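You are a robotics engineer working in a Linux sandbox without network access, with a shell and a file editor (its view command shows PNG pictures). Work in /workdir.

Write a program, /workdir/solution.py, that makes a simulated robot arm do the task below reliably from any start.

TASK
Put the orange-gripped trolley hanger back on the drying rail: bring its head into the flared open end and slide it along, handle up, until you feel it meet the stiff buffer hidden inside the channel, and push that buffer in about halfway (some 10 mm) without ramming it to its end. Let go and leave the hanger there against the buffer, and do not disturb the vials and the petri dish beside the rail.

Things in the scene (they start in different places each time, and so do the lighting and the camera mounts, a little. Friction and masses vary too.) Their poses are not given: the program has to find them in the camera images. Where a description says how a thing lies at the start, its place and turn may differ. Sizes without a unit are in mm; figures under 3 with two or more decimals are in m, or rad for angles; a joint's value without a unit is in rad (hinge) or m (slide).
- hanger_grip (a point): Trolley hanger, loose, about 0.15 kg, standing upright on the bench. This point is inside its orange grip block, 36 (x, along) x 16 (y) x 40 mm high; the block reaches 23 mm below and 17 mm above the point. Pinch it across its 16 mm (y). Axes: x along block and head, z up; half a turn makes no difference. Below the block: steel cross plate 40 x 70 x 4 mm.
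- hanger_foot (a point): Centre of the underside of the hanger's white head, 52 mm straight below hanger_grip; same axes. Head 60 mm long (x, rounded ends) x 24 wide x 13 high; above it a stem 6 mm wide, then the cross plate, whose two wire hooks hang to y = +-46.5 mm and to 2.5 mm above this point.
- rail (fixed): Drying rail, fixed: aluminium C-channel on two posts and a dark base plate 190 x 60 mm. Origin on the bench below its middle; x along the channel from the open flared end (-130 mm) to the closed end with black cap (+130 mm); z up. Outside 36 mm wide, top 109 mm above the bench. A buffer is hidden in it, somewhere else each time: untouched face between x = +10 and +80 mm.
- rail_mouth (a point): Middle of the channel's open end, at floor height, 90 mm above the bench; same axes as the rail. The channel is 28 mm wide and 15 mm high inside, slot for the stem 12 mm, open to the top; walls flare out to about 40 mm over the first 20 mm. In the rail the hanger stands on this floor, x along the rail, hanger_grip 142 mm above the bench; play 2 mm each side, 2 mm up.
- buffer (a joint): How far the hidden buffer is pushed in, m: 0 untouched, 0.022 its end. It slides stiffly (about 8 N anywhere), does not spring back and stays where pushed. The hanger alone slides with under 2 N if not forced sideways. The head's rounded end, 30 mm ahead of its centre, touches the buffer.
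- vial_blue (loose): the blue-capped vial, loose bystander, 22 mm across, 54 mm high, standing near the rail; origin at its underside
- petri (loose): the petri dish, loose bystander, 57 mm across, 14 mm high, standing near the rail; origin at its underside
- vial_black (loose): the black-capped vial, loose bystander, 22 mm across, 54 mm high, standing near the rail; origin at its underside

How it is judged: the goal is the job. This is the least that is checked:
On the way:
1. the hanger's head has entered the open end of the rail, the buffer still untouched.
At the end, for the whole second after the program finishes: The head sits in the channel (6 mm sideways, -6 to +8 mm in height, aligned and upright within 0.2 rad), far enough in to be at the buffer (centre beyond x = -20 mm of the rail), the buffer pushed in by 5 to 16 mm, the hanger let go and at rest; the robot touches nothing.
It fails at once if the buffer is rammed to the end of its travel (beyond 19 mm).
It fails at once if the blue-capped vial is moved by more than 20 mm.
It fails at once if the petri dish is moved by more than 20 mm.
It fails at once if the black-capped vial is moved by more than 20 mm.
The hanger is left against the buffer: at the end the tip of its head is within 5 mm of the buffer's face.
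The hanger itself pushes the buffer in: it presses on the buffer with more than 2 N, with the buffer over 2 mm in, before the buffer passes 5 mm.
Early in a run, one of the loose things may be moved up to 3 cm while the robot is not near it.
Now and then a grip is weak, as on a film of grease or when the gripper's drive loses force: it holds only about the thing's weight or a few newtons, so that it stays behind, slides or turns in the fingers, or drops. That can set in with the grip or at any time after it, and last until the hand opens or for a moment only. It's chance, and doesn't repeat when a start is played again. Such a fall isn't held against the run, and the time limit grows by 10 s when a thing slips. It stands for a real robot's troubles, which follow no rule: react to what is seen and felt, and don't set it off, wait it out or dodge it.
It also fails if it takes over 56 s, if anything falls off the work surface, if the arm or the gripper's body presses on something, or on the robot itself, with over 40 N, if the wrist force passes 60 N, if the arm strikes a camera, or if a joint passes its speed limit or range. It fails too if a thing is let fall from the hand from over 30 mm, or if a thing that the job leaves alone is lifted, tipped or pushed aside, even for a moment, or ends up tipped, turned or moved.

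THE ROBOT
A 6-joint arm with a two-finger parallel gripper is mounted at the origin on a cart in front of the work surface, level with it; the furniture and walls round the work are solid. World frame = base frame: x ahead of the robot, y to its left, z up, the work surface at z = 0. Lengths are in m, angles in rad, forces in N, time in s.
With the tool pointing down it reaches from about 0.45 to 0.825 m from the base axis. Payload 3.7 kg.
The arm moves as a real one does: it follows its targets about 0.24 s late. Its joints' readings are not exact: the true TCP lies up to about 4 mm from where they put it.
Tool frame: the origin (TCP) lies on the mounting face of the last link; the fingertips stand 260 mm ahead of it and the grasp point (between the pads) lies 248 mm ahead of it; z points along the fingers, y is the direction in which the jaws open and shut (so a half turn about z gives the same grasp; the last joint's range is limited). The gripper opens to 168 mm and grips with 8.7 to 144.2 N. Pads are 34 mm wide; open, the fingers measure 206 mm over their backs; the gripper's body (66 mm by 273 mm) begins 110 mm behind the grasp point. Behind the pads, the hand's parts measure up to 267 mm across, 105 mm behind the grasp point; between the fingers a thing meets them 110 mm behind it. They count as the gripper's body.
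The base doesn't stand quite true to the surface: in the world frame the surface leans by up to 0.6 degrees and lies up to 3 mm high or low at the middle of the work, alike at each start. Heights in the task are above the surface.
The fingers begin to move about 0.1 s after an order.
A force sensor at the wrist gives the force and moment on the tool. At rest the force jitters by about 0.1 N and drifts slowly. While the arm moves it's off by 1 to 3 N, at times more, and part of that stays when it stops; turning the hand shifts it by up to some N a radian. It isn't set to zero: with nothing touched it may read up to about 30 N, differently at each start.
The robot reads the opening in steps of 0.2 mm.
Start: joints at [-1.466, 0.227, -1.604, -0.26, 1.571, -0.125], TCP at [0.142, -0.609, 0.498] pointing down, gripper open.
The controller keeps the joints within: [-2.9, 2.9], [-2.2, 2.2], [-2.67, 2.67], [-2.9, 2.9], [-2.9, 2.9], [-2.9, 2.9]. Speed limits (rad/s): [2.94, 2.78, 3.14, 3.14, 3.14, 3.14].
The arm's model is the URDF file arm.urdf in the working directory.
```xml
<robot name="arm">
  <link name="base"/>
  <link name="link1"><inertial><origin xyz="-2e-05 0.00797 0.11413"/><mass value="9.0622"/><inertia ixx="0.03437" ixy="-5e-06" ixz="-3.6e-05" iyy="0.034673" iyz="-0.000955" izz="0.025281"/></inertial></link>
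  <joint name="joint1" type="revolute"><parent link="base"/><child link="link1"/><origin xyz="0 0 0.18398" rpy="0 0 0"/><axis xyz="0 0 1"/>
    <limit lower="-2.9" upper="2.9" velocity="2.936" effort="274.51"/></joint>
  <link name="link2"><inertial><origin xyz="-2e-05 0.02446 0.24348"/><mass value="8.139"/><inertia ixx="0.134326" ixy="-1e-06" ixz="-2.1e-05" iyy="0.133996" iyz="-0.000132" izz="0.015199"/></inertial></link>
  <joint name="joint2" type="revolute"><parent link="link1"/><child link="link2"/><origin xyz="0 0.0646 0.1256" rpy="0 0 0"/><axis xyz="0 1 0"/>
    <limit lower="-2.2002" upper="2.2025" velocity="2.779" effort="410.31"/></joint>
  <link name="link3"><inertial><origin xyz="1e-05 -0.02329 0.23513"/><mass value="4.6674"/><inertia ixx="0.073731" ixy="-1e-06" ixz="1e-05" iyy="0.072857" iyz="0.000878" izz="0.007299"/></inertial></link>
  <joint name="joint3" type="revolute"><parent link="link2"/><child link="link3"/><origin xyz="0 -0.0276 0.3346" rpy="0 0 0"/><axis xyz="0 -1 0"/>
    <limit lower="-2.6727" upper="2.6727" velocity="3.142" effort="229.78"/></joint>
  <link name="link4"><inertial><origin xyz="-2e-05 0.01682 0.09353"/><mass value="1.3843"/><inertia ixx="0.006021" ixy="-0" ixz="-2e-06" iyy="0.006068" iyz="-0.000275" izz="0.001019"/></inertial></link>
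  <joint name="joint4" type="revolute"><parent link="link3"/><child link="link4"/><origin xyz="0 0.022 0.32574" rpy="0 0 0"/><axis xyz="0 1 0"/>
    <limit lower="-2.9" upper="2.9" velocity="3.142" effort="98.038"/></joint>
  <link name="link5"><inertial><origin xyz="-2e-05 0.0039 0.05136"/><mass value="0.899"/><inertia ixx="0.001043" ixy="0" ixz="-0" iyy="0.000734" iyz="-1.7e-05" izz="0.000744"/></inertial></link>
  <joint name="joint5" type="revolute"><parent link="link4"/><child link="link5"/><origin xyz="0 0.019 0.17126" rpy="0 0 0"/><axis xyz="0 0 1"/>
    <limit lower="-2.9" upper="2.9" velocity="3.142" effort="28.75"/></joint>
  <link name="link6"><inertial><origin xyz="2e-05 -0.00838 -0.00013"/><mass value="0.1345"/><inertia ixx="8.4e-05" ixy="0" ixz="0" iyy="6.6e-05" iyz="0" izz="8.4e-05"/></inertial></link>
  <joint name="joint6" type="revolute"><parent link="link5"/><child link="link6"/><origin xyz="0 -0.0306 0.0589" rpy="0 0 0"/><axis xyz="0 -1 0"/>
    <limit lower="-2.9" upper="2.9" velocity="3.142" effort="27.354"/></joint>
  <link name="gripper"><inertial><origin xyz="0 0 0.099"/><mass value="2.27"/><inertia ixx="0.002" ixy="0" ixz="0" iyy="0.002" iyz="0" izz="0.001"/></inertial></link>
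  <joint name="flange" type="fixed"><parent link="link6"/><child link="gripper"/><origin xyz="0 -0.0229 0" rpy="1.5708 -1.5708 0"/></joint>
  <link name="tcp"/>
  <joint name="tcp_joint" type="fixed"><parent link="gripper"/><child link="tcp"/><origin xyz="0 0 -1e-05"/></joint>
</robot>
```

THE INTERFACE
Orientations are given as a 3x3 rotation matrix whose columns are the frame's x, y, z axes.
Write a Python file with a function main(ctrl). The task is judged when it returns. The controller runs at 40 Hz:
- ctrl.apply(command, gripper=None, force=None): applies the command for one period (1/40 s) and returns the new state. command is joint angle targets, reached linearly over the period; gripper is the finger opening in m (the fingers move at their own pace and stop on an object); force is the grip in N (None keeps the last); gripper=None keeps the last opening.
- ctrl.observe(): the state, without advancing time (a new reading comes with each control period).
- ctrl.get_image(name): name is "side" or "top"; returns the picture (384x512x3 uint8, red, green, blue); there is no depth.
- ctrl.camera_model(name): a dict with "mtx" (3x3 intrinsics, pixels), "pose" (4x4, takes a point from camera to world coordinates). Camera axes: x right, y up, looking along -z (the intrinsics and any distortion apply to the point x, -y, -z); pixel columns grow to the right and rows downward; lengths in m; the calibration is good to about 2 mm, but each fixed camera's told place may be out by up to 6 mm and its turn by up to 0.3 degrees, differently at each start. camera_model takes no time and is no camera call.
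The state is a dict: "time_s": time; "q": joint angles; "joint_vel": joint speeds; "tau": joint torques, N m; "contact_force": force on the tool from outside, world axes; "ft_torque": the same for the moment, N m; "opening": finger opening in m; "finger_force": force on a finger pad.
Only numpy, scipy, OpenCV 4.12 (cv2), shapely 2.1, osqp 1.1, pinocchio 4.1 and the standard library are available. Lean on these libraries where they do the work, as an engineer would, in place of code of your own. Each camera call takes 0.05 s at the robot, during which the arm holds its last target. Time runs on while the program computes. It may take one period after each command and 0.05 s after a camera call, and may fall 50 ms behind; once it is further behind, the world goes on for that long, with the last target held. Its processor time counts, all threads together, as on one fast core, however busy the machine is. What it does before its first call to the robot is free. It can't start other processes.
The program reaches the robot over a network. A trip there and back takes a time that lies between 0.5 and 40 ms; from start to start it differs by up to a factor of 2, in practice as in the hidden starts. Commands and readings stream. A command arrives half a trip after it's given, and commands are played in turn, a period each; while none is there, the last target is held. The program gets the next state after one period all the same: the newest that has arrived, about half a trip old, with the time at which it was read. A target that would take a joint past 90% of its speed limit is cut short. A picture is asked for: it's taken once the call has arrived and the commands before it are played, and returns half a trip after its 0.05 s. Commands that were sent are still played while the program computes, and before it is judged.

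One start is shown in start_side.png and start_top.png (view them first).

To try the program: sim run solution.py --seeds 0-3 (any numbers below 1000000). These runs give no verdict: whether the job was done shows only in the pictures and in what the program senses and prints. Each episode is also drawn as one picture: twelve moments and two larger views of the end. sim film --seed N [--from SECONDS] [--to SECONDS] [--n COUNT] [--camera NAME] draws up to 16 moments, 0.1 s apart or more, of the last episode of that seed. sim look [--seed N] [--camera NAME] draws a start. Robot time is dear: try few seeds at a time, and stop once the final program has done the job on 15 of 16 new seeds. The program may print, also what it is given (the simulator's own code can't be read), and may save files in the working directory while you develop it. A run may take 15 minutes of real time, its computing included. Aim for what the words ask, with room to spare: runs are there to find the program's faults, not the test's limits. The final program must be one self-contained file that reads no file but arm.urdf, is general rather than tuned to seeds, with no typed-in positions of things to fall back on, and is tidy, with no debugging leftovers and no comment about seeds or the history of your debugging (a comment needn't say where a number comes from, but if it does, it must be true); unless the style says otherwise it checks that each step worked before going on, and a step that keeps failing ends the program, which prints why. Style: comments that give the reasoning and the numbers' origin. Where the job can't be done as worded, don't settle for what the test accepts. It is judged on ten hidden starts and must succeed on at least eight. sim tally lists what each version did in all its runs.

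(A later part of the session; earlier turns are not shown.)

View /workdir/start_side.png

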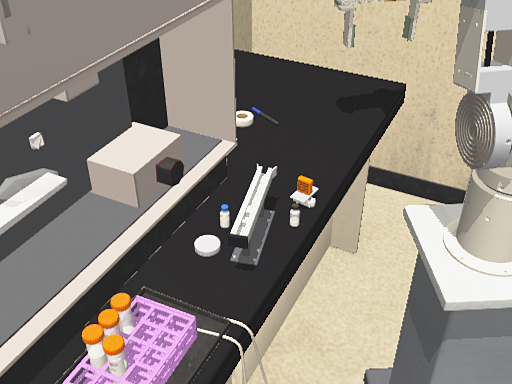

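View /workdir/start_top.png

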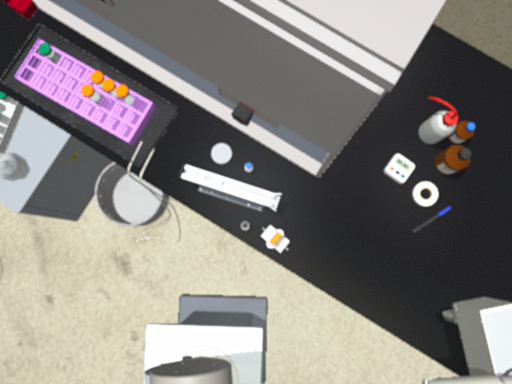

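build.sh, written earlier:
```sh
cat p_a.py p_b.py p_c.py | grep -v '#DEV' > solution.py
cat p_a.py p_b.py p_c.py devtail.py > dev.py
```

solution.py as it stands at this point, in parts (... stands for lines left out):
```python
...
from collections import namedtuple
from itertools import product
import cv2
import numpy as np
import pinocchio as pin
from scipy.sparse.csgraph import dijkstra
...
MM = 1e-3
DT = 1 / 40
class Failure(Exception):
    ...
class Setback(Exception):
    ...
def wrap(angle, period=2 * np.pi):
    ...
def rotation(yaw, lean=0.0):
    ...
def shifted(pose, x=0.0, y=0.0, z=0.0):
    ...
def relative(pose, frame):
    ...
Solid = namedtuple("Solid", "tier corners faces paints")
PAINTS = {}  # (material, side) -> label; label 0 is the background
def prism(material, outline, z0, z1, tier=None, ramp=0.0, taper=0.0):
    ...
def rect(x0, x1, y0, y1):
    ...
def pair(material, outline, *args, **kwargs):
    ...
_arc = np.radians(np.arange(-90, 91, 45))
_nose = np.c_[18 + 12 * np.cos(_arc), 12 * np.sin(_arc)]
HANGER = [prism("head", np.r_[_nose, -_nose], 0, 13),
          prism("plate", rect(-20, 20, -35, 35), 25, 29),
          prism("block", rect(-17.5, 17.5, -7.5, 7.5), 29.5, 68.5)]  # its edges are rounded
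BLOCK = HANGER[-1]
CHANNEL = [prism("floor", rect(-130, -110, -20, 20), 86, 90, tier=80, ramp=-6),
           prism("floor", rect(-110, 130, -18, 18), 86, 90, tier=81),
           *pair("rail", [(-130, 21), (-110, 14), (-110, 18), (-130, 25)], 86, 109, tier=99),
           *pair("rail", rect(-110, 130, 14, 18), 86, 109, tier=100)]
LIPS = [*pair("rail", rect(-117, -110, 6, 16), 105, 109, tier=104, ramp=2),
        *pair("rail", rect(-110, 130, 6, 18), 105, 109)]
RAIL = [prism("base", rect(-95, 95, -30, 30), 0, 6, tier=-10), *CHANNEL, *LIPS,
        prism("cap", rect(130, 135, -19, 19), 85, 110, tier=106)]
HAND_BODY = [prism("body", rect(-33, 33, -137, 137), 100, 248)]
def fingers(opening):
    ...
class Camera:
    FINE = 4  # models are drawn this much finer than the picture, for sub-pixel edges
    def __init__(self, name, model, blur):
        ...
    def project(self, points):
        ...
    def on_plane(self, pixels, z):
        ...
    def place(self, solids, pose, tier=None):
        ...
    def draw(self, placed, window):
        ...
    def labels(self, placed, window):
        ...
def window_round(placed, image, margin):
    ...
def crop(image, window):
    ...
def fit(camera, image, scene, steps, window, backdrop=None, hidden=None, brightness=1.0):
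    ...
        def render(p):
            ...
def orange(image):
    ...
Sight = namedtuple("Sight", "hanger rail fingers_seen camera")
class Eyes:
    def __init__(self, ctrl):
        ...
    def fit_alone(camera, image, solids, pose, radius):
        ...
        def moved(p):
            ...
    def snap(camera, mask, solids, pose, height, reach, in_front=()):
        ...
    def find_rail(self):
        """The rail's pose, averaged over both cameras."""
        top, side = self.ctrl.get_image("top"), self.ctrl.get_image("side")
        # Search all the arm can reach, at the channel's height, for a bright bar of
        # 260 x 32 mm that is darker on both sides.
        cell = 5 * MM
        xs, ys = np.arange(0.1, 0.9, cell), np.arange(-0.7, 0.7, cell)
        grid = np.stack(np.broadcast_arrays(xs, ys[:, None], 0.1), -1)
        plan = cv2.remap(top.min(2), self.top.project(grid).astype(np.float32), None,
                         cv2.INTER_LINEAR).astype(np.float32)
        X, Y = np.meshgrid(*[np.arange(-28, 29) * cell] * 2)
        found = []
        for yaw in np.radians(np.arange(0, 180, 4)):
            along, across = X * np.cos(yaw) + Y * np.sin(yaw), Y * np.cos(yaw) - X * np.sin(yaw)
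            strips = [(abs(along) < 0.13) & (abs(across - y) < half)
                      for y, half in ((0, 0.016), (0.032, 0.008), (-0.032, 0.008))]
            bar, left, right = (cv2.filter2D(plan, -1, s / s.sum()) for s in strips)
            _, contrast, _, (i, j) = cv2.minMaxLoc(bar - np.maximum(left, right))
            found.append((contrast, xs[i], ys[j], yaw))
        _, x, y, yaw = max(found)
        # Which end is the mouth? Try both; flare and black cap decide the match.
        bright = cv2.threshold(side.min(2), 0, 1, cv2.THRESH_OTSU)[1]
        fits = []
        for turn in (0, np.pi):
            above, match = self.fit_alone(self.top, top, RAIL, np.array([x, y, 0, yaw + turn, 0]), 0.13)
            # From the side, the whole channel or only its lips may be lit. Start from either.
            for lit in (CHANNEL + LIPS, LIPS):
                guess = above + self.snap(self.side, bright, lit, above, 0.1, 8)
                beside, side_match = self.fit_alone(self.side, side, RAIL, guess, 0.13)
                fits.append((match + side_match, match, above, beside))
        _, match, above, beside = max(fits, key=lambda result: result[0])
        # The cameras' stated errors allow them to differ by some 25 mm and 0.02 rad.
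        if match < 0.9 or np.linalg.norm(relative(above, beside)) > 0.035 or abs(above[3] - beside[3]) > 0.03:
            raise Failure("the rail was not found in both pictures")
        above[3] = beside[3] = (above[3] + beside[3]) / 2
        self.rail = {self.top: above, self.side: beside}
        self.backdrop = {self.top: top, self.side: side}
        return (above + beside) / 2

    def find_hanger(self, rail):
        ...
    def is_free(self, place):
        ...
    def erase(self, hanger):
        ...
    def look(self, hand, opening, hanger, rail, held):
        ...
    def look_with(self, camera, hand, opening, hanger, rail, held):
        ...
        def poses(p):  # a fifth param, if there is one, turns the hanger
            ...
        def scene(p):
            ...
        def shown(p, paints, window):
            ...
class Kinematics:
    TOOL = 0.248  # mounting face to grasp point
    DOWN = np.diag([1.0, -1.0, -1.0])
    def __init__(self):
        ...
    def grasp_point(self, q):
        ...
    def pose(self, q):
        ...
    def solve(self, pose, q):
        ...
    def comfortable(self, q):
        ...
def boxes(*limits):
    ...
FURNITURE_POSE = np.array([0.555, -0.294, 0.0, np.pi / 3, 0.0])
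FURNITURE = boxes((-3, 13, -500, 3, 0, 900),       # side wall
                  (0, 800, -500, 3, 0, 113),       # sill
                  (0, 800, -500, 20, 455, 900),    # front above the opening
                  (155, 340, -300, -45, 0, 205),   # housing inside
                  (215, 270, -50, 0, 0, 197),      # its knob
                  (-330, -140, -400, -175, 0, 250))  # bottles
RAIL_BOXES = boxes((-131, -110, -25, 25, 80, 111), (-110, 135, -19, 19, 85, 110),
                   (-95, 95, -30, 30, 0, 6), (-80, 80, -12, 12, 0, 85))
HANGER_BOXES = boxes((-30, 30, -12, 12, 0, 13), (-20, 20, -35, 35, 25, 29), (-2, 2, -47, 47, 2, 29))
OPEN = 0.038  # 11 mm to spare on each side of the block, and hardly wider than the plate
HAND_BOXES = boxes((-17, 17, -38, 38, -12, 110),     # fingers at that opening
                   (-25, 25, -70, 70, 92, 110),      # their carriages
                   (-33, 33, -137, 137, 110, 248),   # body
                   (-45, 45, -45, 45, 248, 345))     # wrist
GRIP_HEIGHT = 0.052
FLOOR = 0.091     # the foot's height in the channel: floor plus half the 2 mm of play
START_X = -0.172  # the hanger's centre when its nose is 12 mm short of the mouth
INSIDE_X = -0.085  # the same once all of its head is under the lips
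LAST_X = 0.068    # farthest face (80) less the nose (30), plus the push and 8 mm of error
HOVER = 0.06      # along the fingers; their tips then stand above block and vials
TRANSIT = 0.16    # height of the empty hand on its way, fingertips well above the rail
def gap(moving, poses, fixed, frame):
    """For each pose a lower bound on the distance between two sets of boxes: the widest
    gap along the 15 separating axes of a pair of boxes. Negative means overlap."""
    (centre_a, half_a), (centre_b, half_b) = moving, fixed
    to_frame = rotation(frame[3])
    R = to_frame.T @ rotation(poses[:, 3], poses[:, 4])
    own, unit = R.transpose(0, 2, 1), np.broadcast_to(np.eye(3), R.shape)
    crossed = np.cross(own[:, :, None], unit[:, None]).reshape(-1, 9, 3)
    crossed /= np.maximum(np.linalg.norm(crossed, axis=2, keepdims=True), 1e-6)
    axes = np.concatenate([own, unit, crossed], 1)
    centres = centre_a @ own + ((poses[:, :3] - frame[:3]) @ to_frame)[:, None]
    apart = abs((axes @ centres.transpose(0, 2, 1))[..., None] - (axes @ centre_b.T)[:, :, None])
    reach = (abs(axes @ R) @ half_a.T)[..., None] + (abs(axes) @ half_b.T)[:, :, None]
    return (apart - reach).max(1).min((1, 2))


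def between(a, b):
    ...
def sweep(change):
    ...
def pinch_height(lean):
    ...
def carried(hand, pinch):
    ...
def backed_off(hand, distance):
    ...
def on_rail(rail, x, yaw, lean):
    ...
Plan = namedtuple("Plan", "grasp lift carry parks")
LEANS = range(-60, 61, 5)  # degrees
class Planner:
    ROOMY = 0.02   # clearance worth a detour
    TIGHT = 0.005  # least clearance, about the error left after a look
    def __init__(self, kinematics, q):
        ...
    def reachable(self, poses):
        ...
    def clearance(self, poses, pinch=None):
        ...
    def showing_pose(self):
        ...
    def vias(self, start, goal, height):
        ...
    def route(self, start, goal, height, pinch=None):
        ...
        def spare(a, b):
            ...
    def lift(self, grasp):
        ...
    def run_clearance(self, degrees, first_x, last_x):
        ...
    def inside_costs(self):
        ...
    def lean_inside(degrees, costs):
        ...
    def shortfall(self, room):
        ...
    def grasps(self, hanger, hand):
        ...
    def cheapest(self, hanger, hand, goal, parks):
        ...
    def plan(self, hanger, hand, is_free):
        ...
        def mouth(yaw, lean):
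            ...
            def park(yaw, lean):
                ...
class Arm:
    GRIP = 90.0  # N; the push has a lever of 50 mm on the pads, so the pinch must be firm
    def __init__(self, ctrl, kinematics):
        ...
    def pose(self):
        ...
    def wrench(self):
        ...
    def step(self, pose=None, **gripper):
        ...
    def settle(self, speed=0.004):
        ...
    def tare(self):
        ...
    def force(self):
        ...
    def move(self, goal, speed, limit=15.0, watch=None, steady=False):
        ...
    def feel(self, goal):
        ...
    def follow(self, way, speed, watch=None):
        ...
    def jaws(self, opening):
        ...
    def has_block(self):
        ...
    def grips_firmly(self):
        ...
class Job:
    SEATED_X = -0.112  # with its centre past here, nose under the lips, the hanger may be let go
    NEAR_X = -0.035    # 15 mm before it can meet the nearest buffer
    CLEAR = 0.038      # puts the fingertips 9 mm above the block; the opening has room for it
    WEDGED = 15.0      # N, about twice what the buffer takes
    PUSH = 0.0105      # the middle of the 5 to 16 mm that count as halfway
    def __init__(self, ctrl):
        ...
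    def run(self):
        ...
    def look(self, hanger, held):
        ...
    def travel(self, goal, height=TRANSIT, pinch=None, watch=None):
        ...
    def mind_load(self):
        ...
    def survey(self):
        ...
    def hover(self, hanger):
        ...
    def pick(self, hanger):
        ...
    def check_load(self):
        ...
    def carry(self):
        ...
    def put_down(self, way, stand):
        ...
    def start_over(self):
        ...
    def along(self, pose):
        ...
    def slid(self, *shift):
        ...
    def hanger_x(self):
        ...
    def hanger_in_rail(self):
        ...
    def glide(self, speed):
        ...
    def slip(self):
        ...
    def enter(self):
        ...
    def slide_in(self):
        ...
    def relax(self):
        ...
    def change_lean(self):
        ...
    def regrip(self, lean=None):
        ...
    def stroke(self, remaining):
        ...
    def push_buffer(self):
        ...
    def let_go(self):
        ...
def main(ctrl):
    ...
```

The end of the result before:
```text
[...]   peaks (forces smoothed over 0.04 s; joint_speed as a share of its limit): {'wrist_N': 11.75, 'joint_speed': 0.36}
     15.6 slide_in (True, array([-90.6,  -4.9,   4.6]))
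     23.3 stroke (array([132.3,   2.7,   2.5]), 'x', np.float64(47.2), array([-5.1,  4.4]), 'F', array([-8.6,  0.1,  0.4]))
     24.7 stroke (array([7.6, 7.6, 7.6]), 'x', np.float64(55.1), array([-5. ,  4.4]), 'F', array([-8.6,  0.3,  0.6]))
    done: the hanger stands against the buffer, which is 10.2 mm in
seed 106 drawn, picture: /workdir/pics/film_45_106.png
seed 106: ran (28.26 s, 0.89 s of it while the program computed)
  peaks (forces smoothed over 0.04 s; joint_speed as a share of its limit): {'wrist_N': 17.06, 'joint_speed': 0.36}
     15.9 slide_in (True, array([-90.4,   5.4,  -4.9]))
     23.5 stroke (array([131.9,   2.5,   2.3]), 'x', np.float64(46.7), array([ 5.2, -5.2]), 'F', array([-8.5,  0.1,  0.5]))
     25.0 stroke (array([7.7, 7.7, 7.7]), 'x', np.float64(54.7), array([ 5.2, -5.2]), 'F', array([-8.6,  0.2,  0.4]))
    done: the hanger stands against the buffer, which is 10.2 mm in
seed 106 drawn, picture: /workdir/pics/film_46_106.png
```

```bash
cd /workdir; sed -i 's/Negative means overlap\./It is 0 or less if they overlap./' p_b.py
python - <<'E'
s=open('p_a.py').read()
s=s.replace('''        if match < 0.9 or np.linalg.norm(relative(above, beside)) > 0.035 or abs(above[3] - beside[3]) > 0.03:''','''        apart, turned = np.linalg.norm(relative(above, beside)), abs(above[3] - beside[3])
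        if match < 0.9 or apart > 0.035 or turned > 0.03:''')
open('p_a.py','w').write(s)
E
sh build.sh; sed -n '/self.backdrop = {self.top/,/side wall/p' solution.py; sim run solution.py --seeds 200-215 | grep -v printed:
```

```text
        self.backdrop = {self.top: top, self.side: side}
        return (above + beside) / 2

    def find_hanger(self, rail):
        """The pose of a hanger upright on the bench, seen from above, or None. It is
        corrected by as much as the top camera is off about the given pose of the rail."""
        image = self.overview = self.ctrl.get_image("top")
        count, blobs, stats, _ = cv2.connectedComponentsWithStats(orange(image))
        best, best_match = None, 0.85  # the hanger matches about 0.95, orange tube caps 0.8
        for k in range(1, count):
            if 40 < stats[k, cv2.CC_STAT_AREA] < 250:  # the block covers about 100 pixels
                points = self.top.on_plane(np.argwhere(blobs == k)[:, ::-1], 0.06)[:, :2]
                long_axis = np.linalg.eigh(np.cov(points.T))[1][:, 1]
                guess = np.r_[points.mean(0), 0, np.arctan2(*long_axis[::-1]), 0]
                pose, match = self.fit_alone(self.top, image, HANGER, guess, 0.04)
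                if match > best_match:
                    best, best_match = pose, match
        return None if best is None else best + (rail - self.rail[self.top])

    def is_free(self, place):
        """Whether the overview shows only dark, even bench within 70 mm of the place: the
        hanger's 47 mm and a margin."""
        turn = np.linspace(0, 2 * np.pi, 24)
        rim = self.top.project(place[:3] + 0.07 * np.c_[np.cos(turn), np.sin(turn), 0 * turn])
        disc = cv2.fillConvexPoly(np.zeros(self.overview.shape[:2], np.uint8), np.int32(rim), 1)
        grey = self.overview.max(2)[disc > 0]
        return grey.size > 0 and grey.max() < min(np.median(grey) + 45, 150)

    def erase(self, hanger):
        """Paint the hanger out of the backdrops with the colour of the bench round it."""
        for camera, image in self.backdrop.items():
            patch = crop(image, window_round(camera.place(HANGER, hanger), image, 14))
            patch[:] = np.percentile(patch.reshape(-1, 3), 30, axis=0)

    def look(self, hand, opening, hanger, rail, held):
        """A Sight from the first camera that shows block and fingers; the one that did last time
        goes first, so that its small biases cancel between looks.

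        Heights are taken as given. A hanger that has sunk in the fingers therefore seems,
        to the side camera, to have come 1.5 times as far towards it.
        """
        sights = []
        for camera in self.order:
            sights.append(self.look_with(camera, hand, opening, hanger, rail, held))
            if sights[-1].hanger is not None and sights[-1].fingers_seen:
                break
        best = max(sights, key=lambda sight: (sight.hanger is not None, sight.fingers_seen))
        self.order.sort(key=lambda camera: camera is not best.camera)
        return best

    def look_with(self, camera, hand, opening, hanger, rail, held):
        image = self.ctrl.get_image(camera.name)
        offset = (self.rail[camera] - rail) * [1, 1, 0, 0, 0]  # camera less arm, as known so far
        hand_seen, hanger_seen = hand + offset, hanger + offset
        jaws, fixed = fingers(opening), camera.place(RAIL, self.rail[camera])
        body = camera.place(HAND_BODY, hand_seen, tier=1.0)

        def poses(p):  # a fifth param, if there is one, turns the hanger
            return hanger_seen + [p[0], p[1], 0, sum(p[4:]), 0], hand_seen + [p[2], p[3], 0, 0, 0]

        def scene(p):
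            at, by = poses(p)
            return fixed + camera.place(HANGER, at) + camera.place(jaws, by, hanger[2] + BLOCK.tier)

        def shown(p, paints, window):
            return np.isin(camera.labels(scene(p) + body, window), paints)

        # Start from the orange patch: 24 pixels of reach cover a hanger moved by 30 mm.
        mask, block = orange(image) > 0, camera.place([BLOCK], hanger_seen)
        if crop(mask, window_round(block, image, 24)).sum() >= 25:
            in_front = [s for s in scene(np.zeros(4)) + body if s.tier > block[0].tier]
            shift = self.snap(camera, mask, [BLOCK], hanger_seen, 0.05, 24, in_front)
            hanger_seen = hanger_seen + shift
            if held and np.linalg.norm(shift) < 0.015:  # so small a shift is the camera's
                hand_seen = hand_seen + shift
        elif camera is self.top:
            return Sight(None, rail, False, camera)  # the arm is in the way
        window = window_round(camera.place(HANGER, hanger_seen) + camera.place(jaws[:2], hand_seen), image, 8)
        hidden = cv2.dilate(camera.labels(body, window), None, iterations=3) > 0
        steps = np.array([1.2 * MM] * 4 + ([] if held else [0.04]))
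        p, match = fit(camera, image, scene, steps, window, self.backdrop[camera], hidden, brightness=0.2)
        at, by = poses(p)
        drawn, seen = shown(p, BLOCK.paints, window), crop(mask, window)
        overlap = (drawn & seen).sum() / max((drawn | seen).sum(), 1)
        # Good fits match 0.9 and overlap 0.7 to 0.9. In full view the fingers cover 600
        # pixels or more, and the stated errors of camera and arm add up to 25 mm.
        found = match > 0.7 and overlap > 0.5 and seen.sum() >= 25
        fingers_seen = (match > 0.8 and np.linalg.norm(by - hand) < 0.025
                        and shown(p, jaws[0].paints + jaws[2].paints, window).sum() > 350)
        if fingers_seen:
            offset = by - hand
        return Sight(at - offset if found else None, self.rail[camera] - offset, fingers_seen, camera)


# ---------------------------------------------------------------- arm model

class Kinematics:
    TOOL = 0.248  # mounting face to grasp point
    DOWN = np.diag([1.0, -1.0, -1.0])

    def __init__(self):
        self.model = pin.buildModelFromUrdf("arm.urdf")
        self.data = self.model.createData()
        self.tcp = self.model.getFrameId("tcp")

    def grasp_point(self, q):
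        pin.framesForwardKinematics(self.model, self.data, np.asarray(q, float))
        tcp = self.data.oMf[self.tcp]
        return tcp.translation + self.TOOL * tcp.rotation[:, 2]

    def pose(self, q):
        point = self.grasp_point(q)
        R = self.data.oMf[self.tcp].rotation @ self.DOWN
        return np.r_[point, np.arctan2(-R[0, 1], R[1, 1]), np.arctan2(-R[2, 0], R[2, 2])]

    def solve(self, pose, q):
        """Newton steps from q to the hand pose; None if it is out of comfortable reach."""
        R = rotation(pose[3], pose[4]) @ self.DOWN
        place, q = pose[:3] - self.TOOL * R[:, 2], np.array(q, float)
        for _ in range(15):
            J = pin.computeFrameJacobian(self.model, self.data, q, self.tcp, pin.LOCAL_WORLD_ALIGNED)
            tcp = pin.updateFramePlacement(self.model, self.data, self.tcp)
            error = np.concatenate([place - tcp.translation, pin.log3(R @ tcp.rotation.T)])
            if abs(error).max() < 1e-5:
                return q
            step = np.linalg.solve(J, error)
            q += step * min(1.0, 0.5 / abs(step).max())
        return None

    def comfortable(self, q):
        """Inside the joint ranges, away from singular poses, and with joint 4 (50 mm in
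        radius, by the pictures) clear of the base column (90 mm), the cart and the vials."""
        if q is None:
            return False
        pin.forwardKinematics(self.model, self.data, q)
        x, y, z = self.data.oMi[4].translation
        return (abs(q[[0, 5]]).max() < 2.8 and -2.6 < q[2] < -0.4 and abs(q[1]) < 2.0
                and abs(q[3]) < 2.5 and 0.35 < q[4] < 2.8 and np.hypot(x, y) > 0.185 and z > 0.12)


# ---------------------------------------------------------------- planning

def boxes(*limits):
    """Rows of x0, x1, y0, y1, z0, z1 in mm -> centres and half sizes."""
    ends = np.array(limits, float).reshape(-1, 3, 2) * MM
    return ends.mean(2), np.diff(ends)[..., 0] / 2


# Keep-out for the fixed furniture, measured in a dozen pairs of pictures and padded by some
# 3 mm. Its frame is at the instrument's near corner: x along its front, y out of it.
FURNITURE_POSE = np.array([0.555, -0.294, 0.0, np.pi / 3, 0.0])
FURNITURE = boxes((-3, 13, -500, 3, 0, 900),       # side wall
seed 200: ran (25.83 s, 0.95 s of it while the program computed)
  peaks (forces smoothed over 0.04 s; joint_speed as a share of its limit): {'wrist_N': 8.26, 'joint_speed': 0.43}
    done: the hanger stands against the buffer, which is 10.5 mm in
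seed 201: ran (2.33 s, 0.8 s of it while the program computed)
  peaks (forces smoothed over 0.04 s; joint_speed as a share of its limit): {'wrist_N': 0.07, 'joint_speed': 0.0}
    giving up: no pinch is in reach that keeps the hand clear of instrument and rail
seed 202: ran (24.36 s, 0.8 s of it while the program computed)
  peaks (forces smoothed over 0.04 s; joint_speed as a share of its limit): {'wrist_N': 8.26, 'joint_speed': 0.47}
    done: the hanger stands against the buffer, which is 10.4 mm in
seed 203: ran (40.47 s, 1.32 s of it while the program computed)
  peaks (forces smoothed over 0.04 s; joint_speed as a share of its limit): {'wrist_N': 11.52, 'joint_speed': 0.56}
    starting over: the hanger has slipped in the fingers
    starting over: the grip has gone slack
    done: the hanger stands against the buffer, which is 10.4 mm in
seed 204: ran (22.94 s, 0.9 s of it while the program computed)
  peaks (forces smoothed over 0.04 s; joint_speed as a share of its limit): {'wrist_N': 8.33, 'joint_speed': 0.32}
    done: the hanger stands against the buffer, which is 10.5 mm in
seed 205: ran (23.86 s, 0.89 s of it while the program computed)
  peaks (forces smoothed over 0.04 s; joint_speed as a share of its limit): {'wrist_N': 8.28, 'joint_speed': 0.43}
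    done: the hanger stands against the buffer, which is 10.5 mm in
seed 206: ran (31.8 s, 0.97 s of it while the program computed)
  peaks (forces smoothed over 0.04 s; joint_speed as a share of its limit): {'wrist_N': 22.61, 'joint_speed': 0.44}
    the hanger is in the channel but has slipped or stuck: gripping it anew
    the hanger has slipped or stuck in the rail: gripping it anew
    done: the hanger stands against the buffer, which is 10.4 mm in
seed 207: ran (27.02 s, 0.92 s of it while the program computed)
  peaks (forces smoothed over 0.04 s; joint_speed as a share of its limit): {'wrist_N': 8.27, 'joint_speed': 0.46}
    done: the hanger stands against the buffer, which is 10.4 mm in
seed 208: ran (28.8 s, 1.01 s of it while the program computed)
  peaks (forces smoothed over 0.04 s; joint_speed as a share of its limit): {'wrist_N': 8.45, 'joint_speed': 0.5}
    done: the hanger stands against the buffer, which is 10.5 mm in
seed 209: ran (33.44 s, 1.15 s of it while the program computed)
  peaks (forces smoothed over 0.04 s; joint_speed as a share of its limit): {'wrist_N': 8.53, 'joint_speed': 0.4}
    starting over: the hanger has left the fingers
    done: the hanger stands against the buffer, which is 10.3 mm in
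seed 210: ran (53.7 s, 1.28 s of it while the program computed)
  peaks (forces smoothed over 0.04 s; joint_speed as a share of its limit): {'wrist_N': 9.33, 'joint_speed': 0.37}
    starting over: the hanger has slipped in the fingers
    done: the hanger stands against the buffer, which is 10.5 mm in
seed 211: ran (24.46 s, 0.96 s of it while the program computed)
  peaks (forces smoothed over 0.04 s; joint_speed as a share of its limit): {'wrist_N': 8.88, 'joint_speed': 0.47}
    done: the hanger stands against the buffer, which is 10.5 mm in
seed 212: ran (26.64 s, 1.04 s of it while the program computed)
  peaks (forces smoothed over 0.04 s; joint_speed as a share of its limit): {'wrist_N': 8.7, 'joint_speed': 0.46}
    done: the hanger stands against the buffer, which is 10.3 mm in
seed 213: ran (33.32 s, 1.07 s of it while the program computed)
  peaks (forces smoothed over 0.04 s; joint_speed as a share of its limit): {'wrist_N': 8.45, 'joint_speed': 0.55}
    done: the hanger stands against the buffer, which is 10.5 mm in
seed 214: ran (30.61 s, 1.16 s of it while the program computed)
  peaks (forces smoothed over 0.04 s; joint_speed as a share of its limit): {'wrist_N': 8.38, 'joint_speed': 0.47}
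    done: the hanger stands against the buffer, which is 10.4 mm in
seed 215: ran (27.29 s, 1.24 s of it while the program computed)
  peaks (forces smoothed over 0.04 s; joint_speed as a share of its limit): {'wrist_N': 8.57, 'joint_speed': 0.52}
    done: the hanger stands against the buffer, which is 10.4 mm in
seed 200 drawn, picture: /workdir/pics/film_62_200.png
seed 201 drawn, picture: /workdir/pics/film_62_201.png
seed 202 drawn, picture: /workdir/pics/film_62_202.png
seed 203 drawn, picture: /workdir/pics/film_62_203.png
seed 204 drawn, picture: /workdir/pics/film_62_204.png
seed 205 drawn, picture: /workdir/pics/film_62_205.png
seed 206 drawn, picture: /workdir/pics/film_62_206.png
seed 207 drawn, picture: /workdir/pics/film_62_207.png
seed 208 drawn, picture: /workdir/pics/film_62_208.png
seed 209 drawn, picture: /workdir/pics/film_62_209.png
seed 210 drawn, picture: /workdir/pics/film_62_210.png
seed 211 drawn, picture: /workdir/pics/film_62_211.png
seed 212 drawn, picture: /workdir/pics/film_62_212.png
seed 213 drawn, picture: /workdir/pics/film_62_213.png
seed 214 drawn, picture: /workdir/pics/film_62_214.png
seed 215 drawn, picture: /workdir/pics/film_62_215.png
16 run
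```

```bash
cd /workdir; sim tally | tail -8; python - <<'E'
import cv2,numpy as np
L=[]
for s in range(200,216):
    a=cv2.imread('pics/film_62_%d.png'%s);b=cv2.resize(a[820:1060,760:1000],None,fx=2,fy=2,interpolation=cv2.INTER_CUBIC);b=np.clip(b*1.4,0,255).astype('uint8');cv2.putText(b,str(s),(5,22),0,.7,(0,255,255),2);L.append(b)
cv2.imwrite('z.png',np.vstack([np.hstack(L[i:i+4]) for i in range(0,16,4)]))
E
sim film --seed 210 --from 2 --to 40 --n 16
```

View /workdir/z.png

View /workdir/pics/film_62_210.png

View /workdir/pics/film_62_201.png

```text
version 12, f_c.py: 1 runs, on seeds 104; peak wrist force 5 N, highest fall 35 mm, largest shift of a thing to be left alone 173 mm
version 13, f_d.py: 1 runs, on seeds 104; peak wrist force 50 N, highest fall 3 mm, largest shift of a thing to be left alone 0 mm
version 14, f_c.py: 2 runs, on seeds 104-105; peak wrist force 9 N, highest fall 67 mm, largest shift of a thing to be left alone 0 mm
version 15, f_d.py: 1 runs, on seeds 104; peak wrist force 21 N, highest fall 2 mm, largest shift of a thing to be left alone 0 mm
version 16, f_e.py: 1 runs, on seeds 106; peak wrist force 8 N, highest fall 0 mm, largest shift of a thing to be left alone 0 mm
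version 17, f_g.py: 1 runs, on seeds 106; peak wrist force 12 N, highest fall 0 mm, largest shift of a thing to be left alone 0 mm
version 18, f_h.py: 1 runs, on seeds 106; peak wrist force 17 N, highest fall 0 mm, largest shift of a thing to be left alone 0 mm
version 19, solution.py as it stands: 16 runs, on seeds 200-215; peak wrist force 23 N, highest fall 51 mm, largest shift of a thing to be left alone 0 mm
picture: /workdir/pics/part_1_210.png
```

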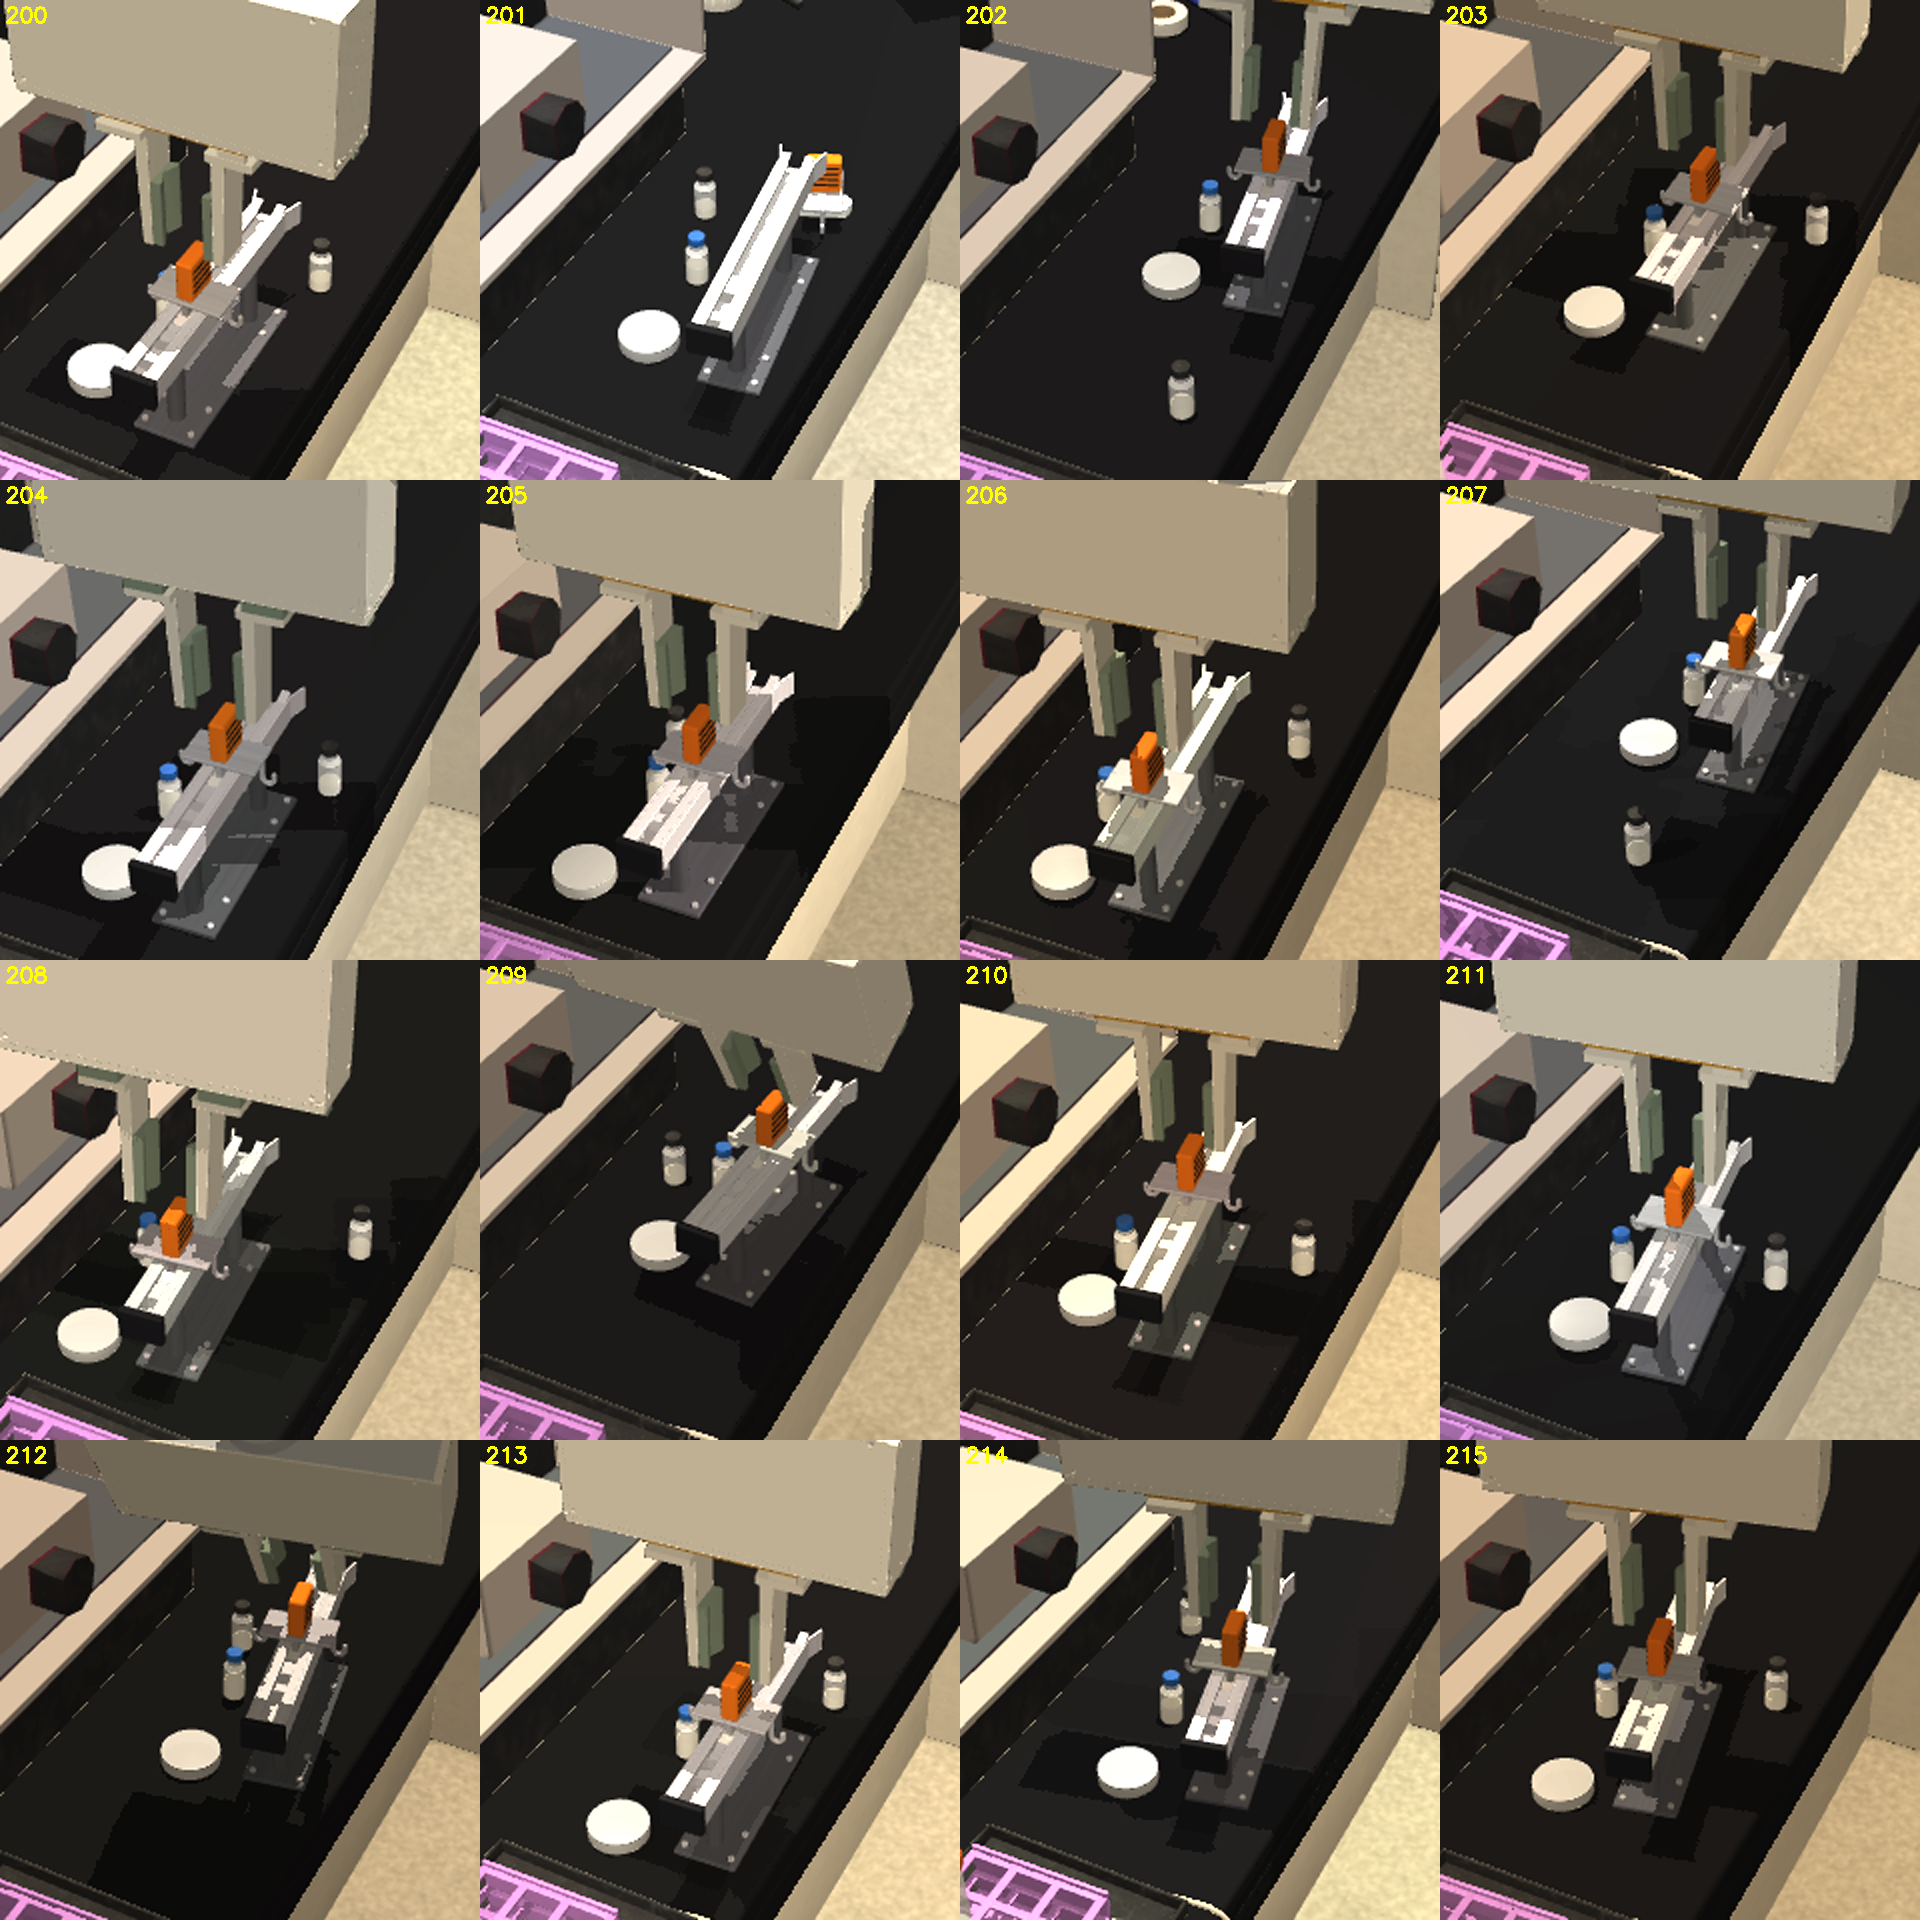

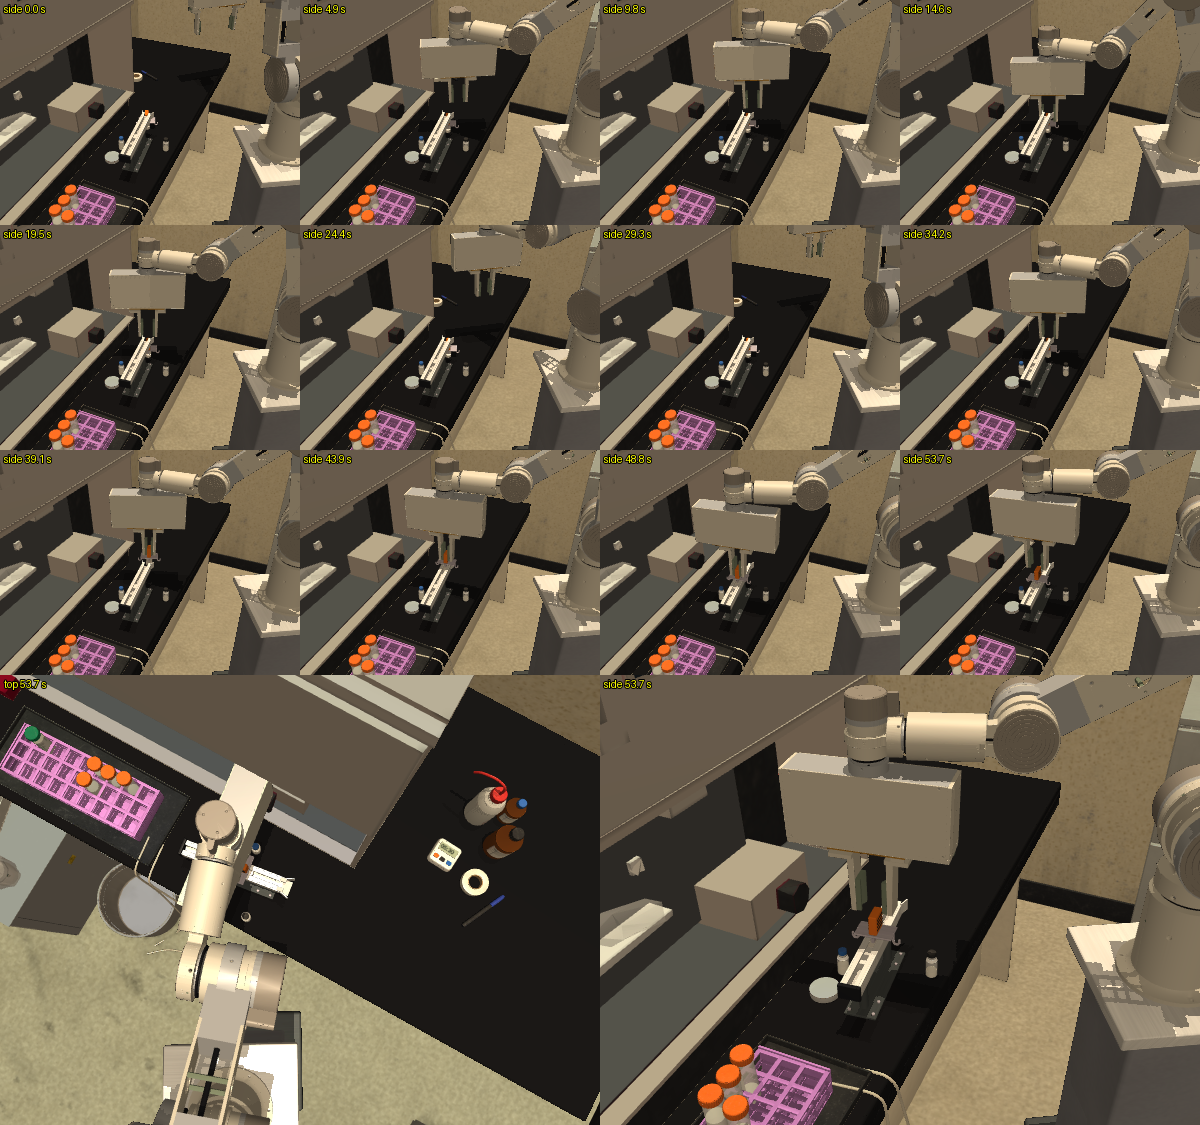

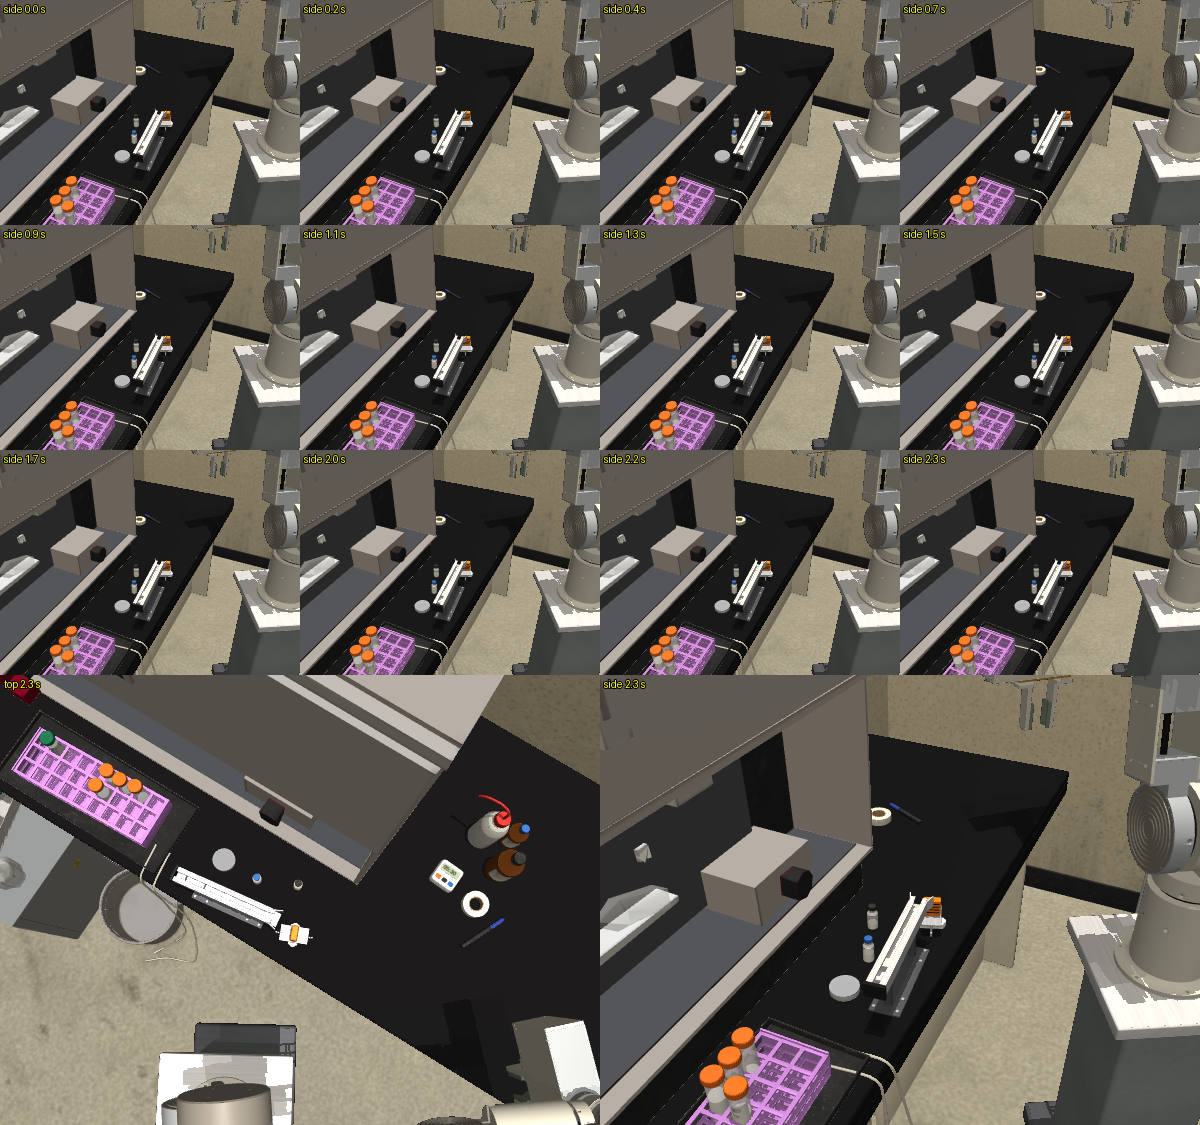

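```bash
cd /workdir && wc -l solution.py && grep -n -i -E "seed|#DEV|debug" solution.py; sim tally | tail -40
```

```text
1180 solution.py
548:            # Seed on the start's branch: swing the base round and give joint 6 the rest.
550:            seed = self.home_q + [swing, 0, 0, 0, 0, swing - (pose[3] - self.home[3])]
551:            if not self.kinematics.comfortable(self.kinematics.solve(pose, seed)):
versions 1-7: 25 runs
version 8, dev.py: 8 runs, on seeds 17,100-106; peak wrist force 10 N, highest fall 0 mm, largest shift of a thing to be left alone 0 mm
version 9, dev.py: 3 runs, on seeds 17,103,105; peak wrist force 10 N, highest fall 0 mm, largest shift of a thing to be left alone 0 mm
version 10, f_a.py: 1 runs, on seeds 104; peak wrist force 10 N, highest fall 0 mm, largest shift of a thing to be left alone 0 mm
version 11, f_b.py: 1 runs, on seeds 104; peak wrist force 12 N, highest fall 0 mm, largest shift of a thing to be left alone 0 mm
version 12, f_c.py: 1 runs, on seeds 104; peak wrist force 5 N, highest fall 35 mm, largest shift of a thing to be left alone 173 mm
version 13, f_d.py: 1 runs, on seeds 104; peak wrist force 50 N, highest fall 3 mm, largest shift of a thing to be left alone 0 mm
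version 14, f_c.py: 2 runs, on seeds 104-105; peak wrist force 9 N, highest fall 67 mm, largest shift of a thing to be left alone 0 mm
version 15, f_d.py: 1 runs, on seeds 104; peak wrist force 21 N, highest fall 2 mm, largest shift of a thing to be left alone 0 mm
version 16, f_e.py: 1 runs, on seeds 106; peak wrist force 8 N, highest fall 0 mm, largest shift of a thing to be left alone 0 mm
version 17, f_g.py: 1 runs, on seeds 106; peak wrist force 12 N, highest fall 0 mm, largest shift of a thing to be left alone 0 mm
version 18, f_h.py: 1 runs, on seeds 106; peak wrist force 17 N, highest fall 0 mm, largest shift of a thing to be left alone 0 mm
version 19, solution.py as it stands: 16 runs, on seeds 200-215; peak wrist force 23 N, highest fall 51 mm, largest shift of a thing to be left alone 0 mm
```

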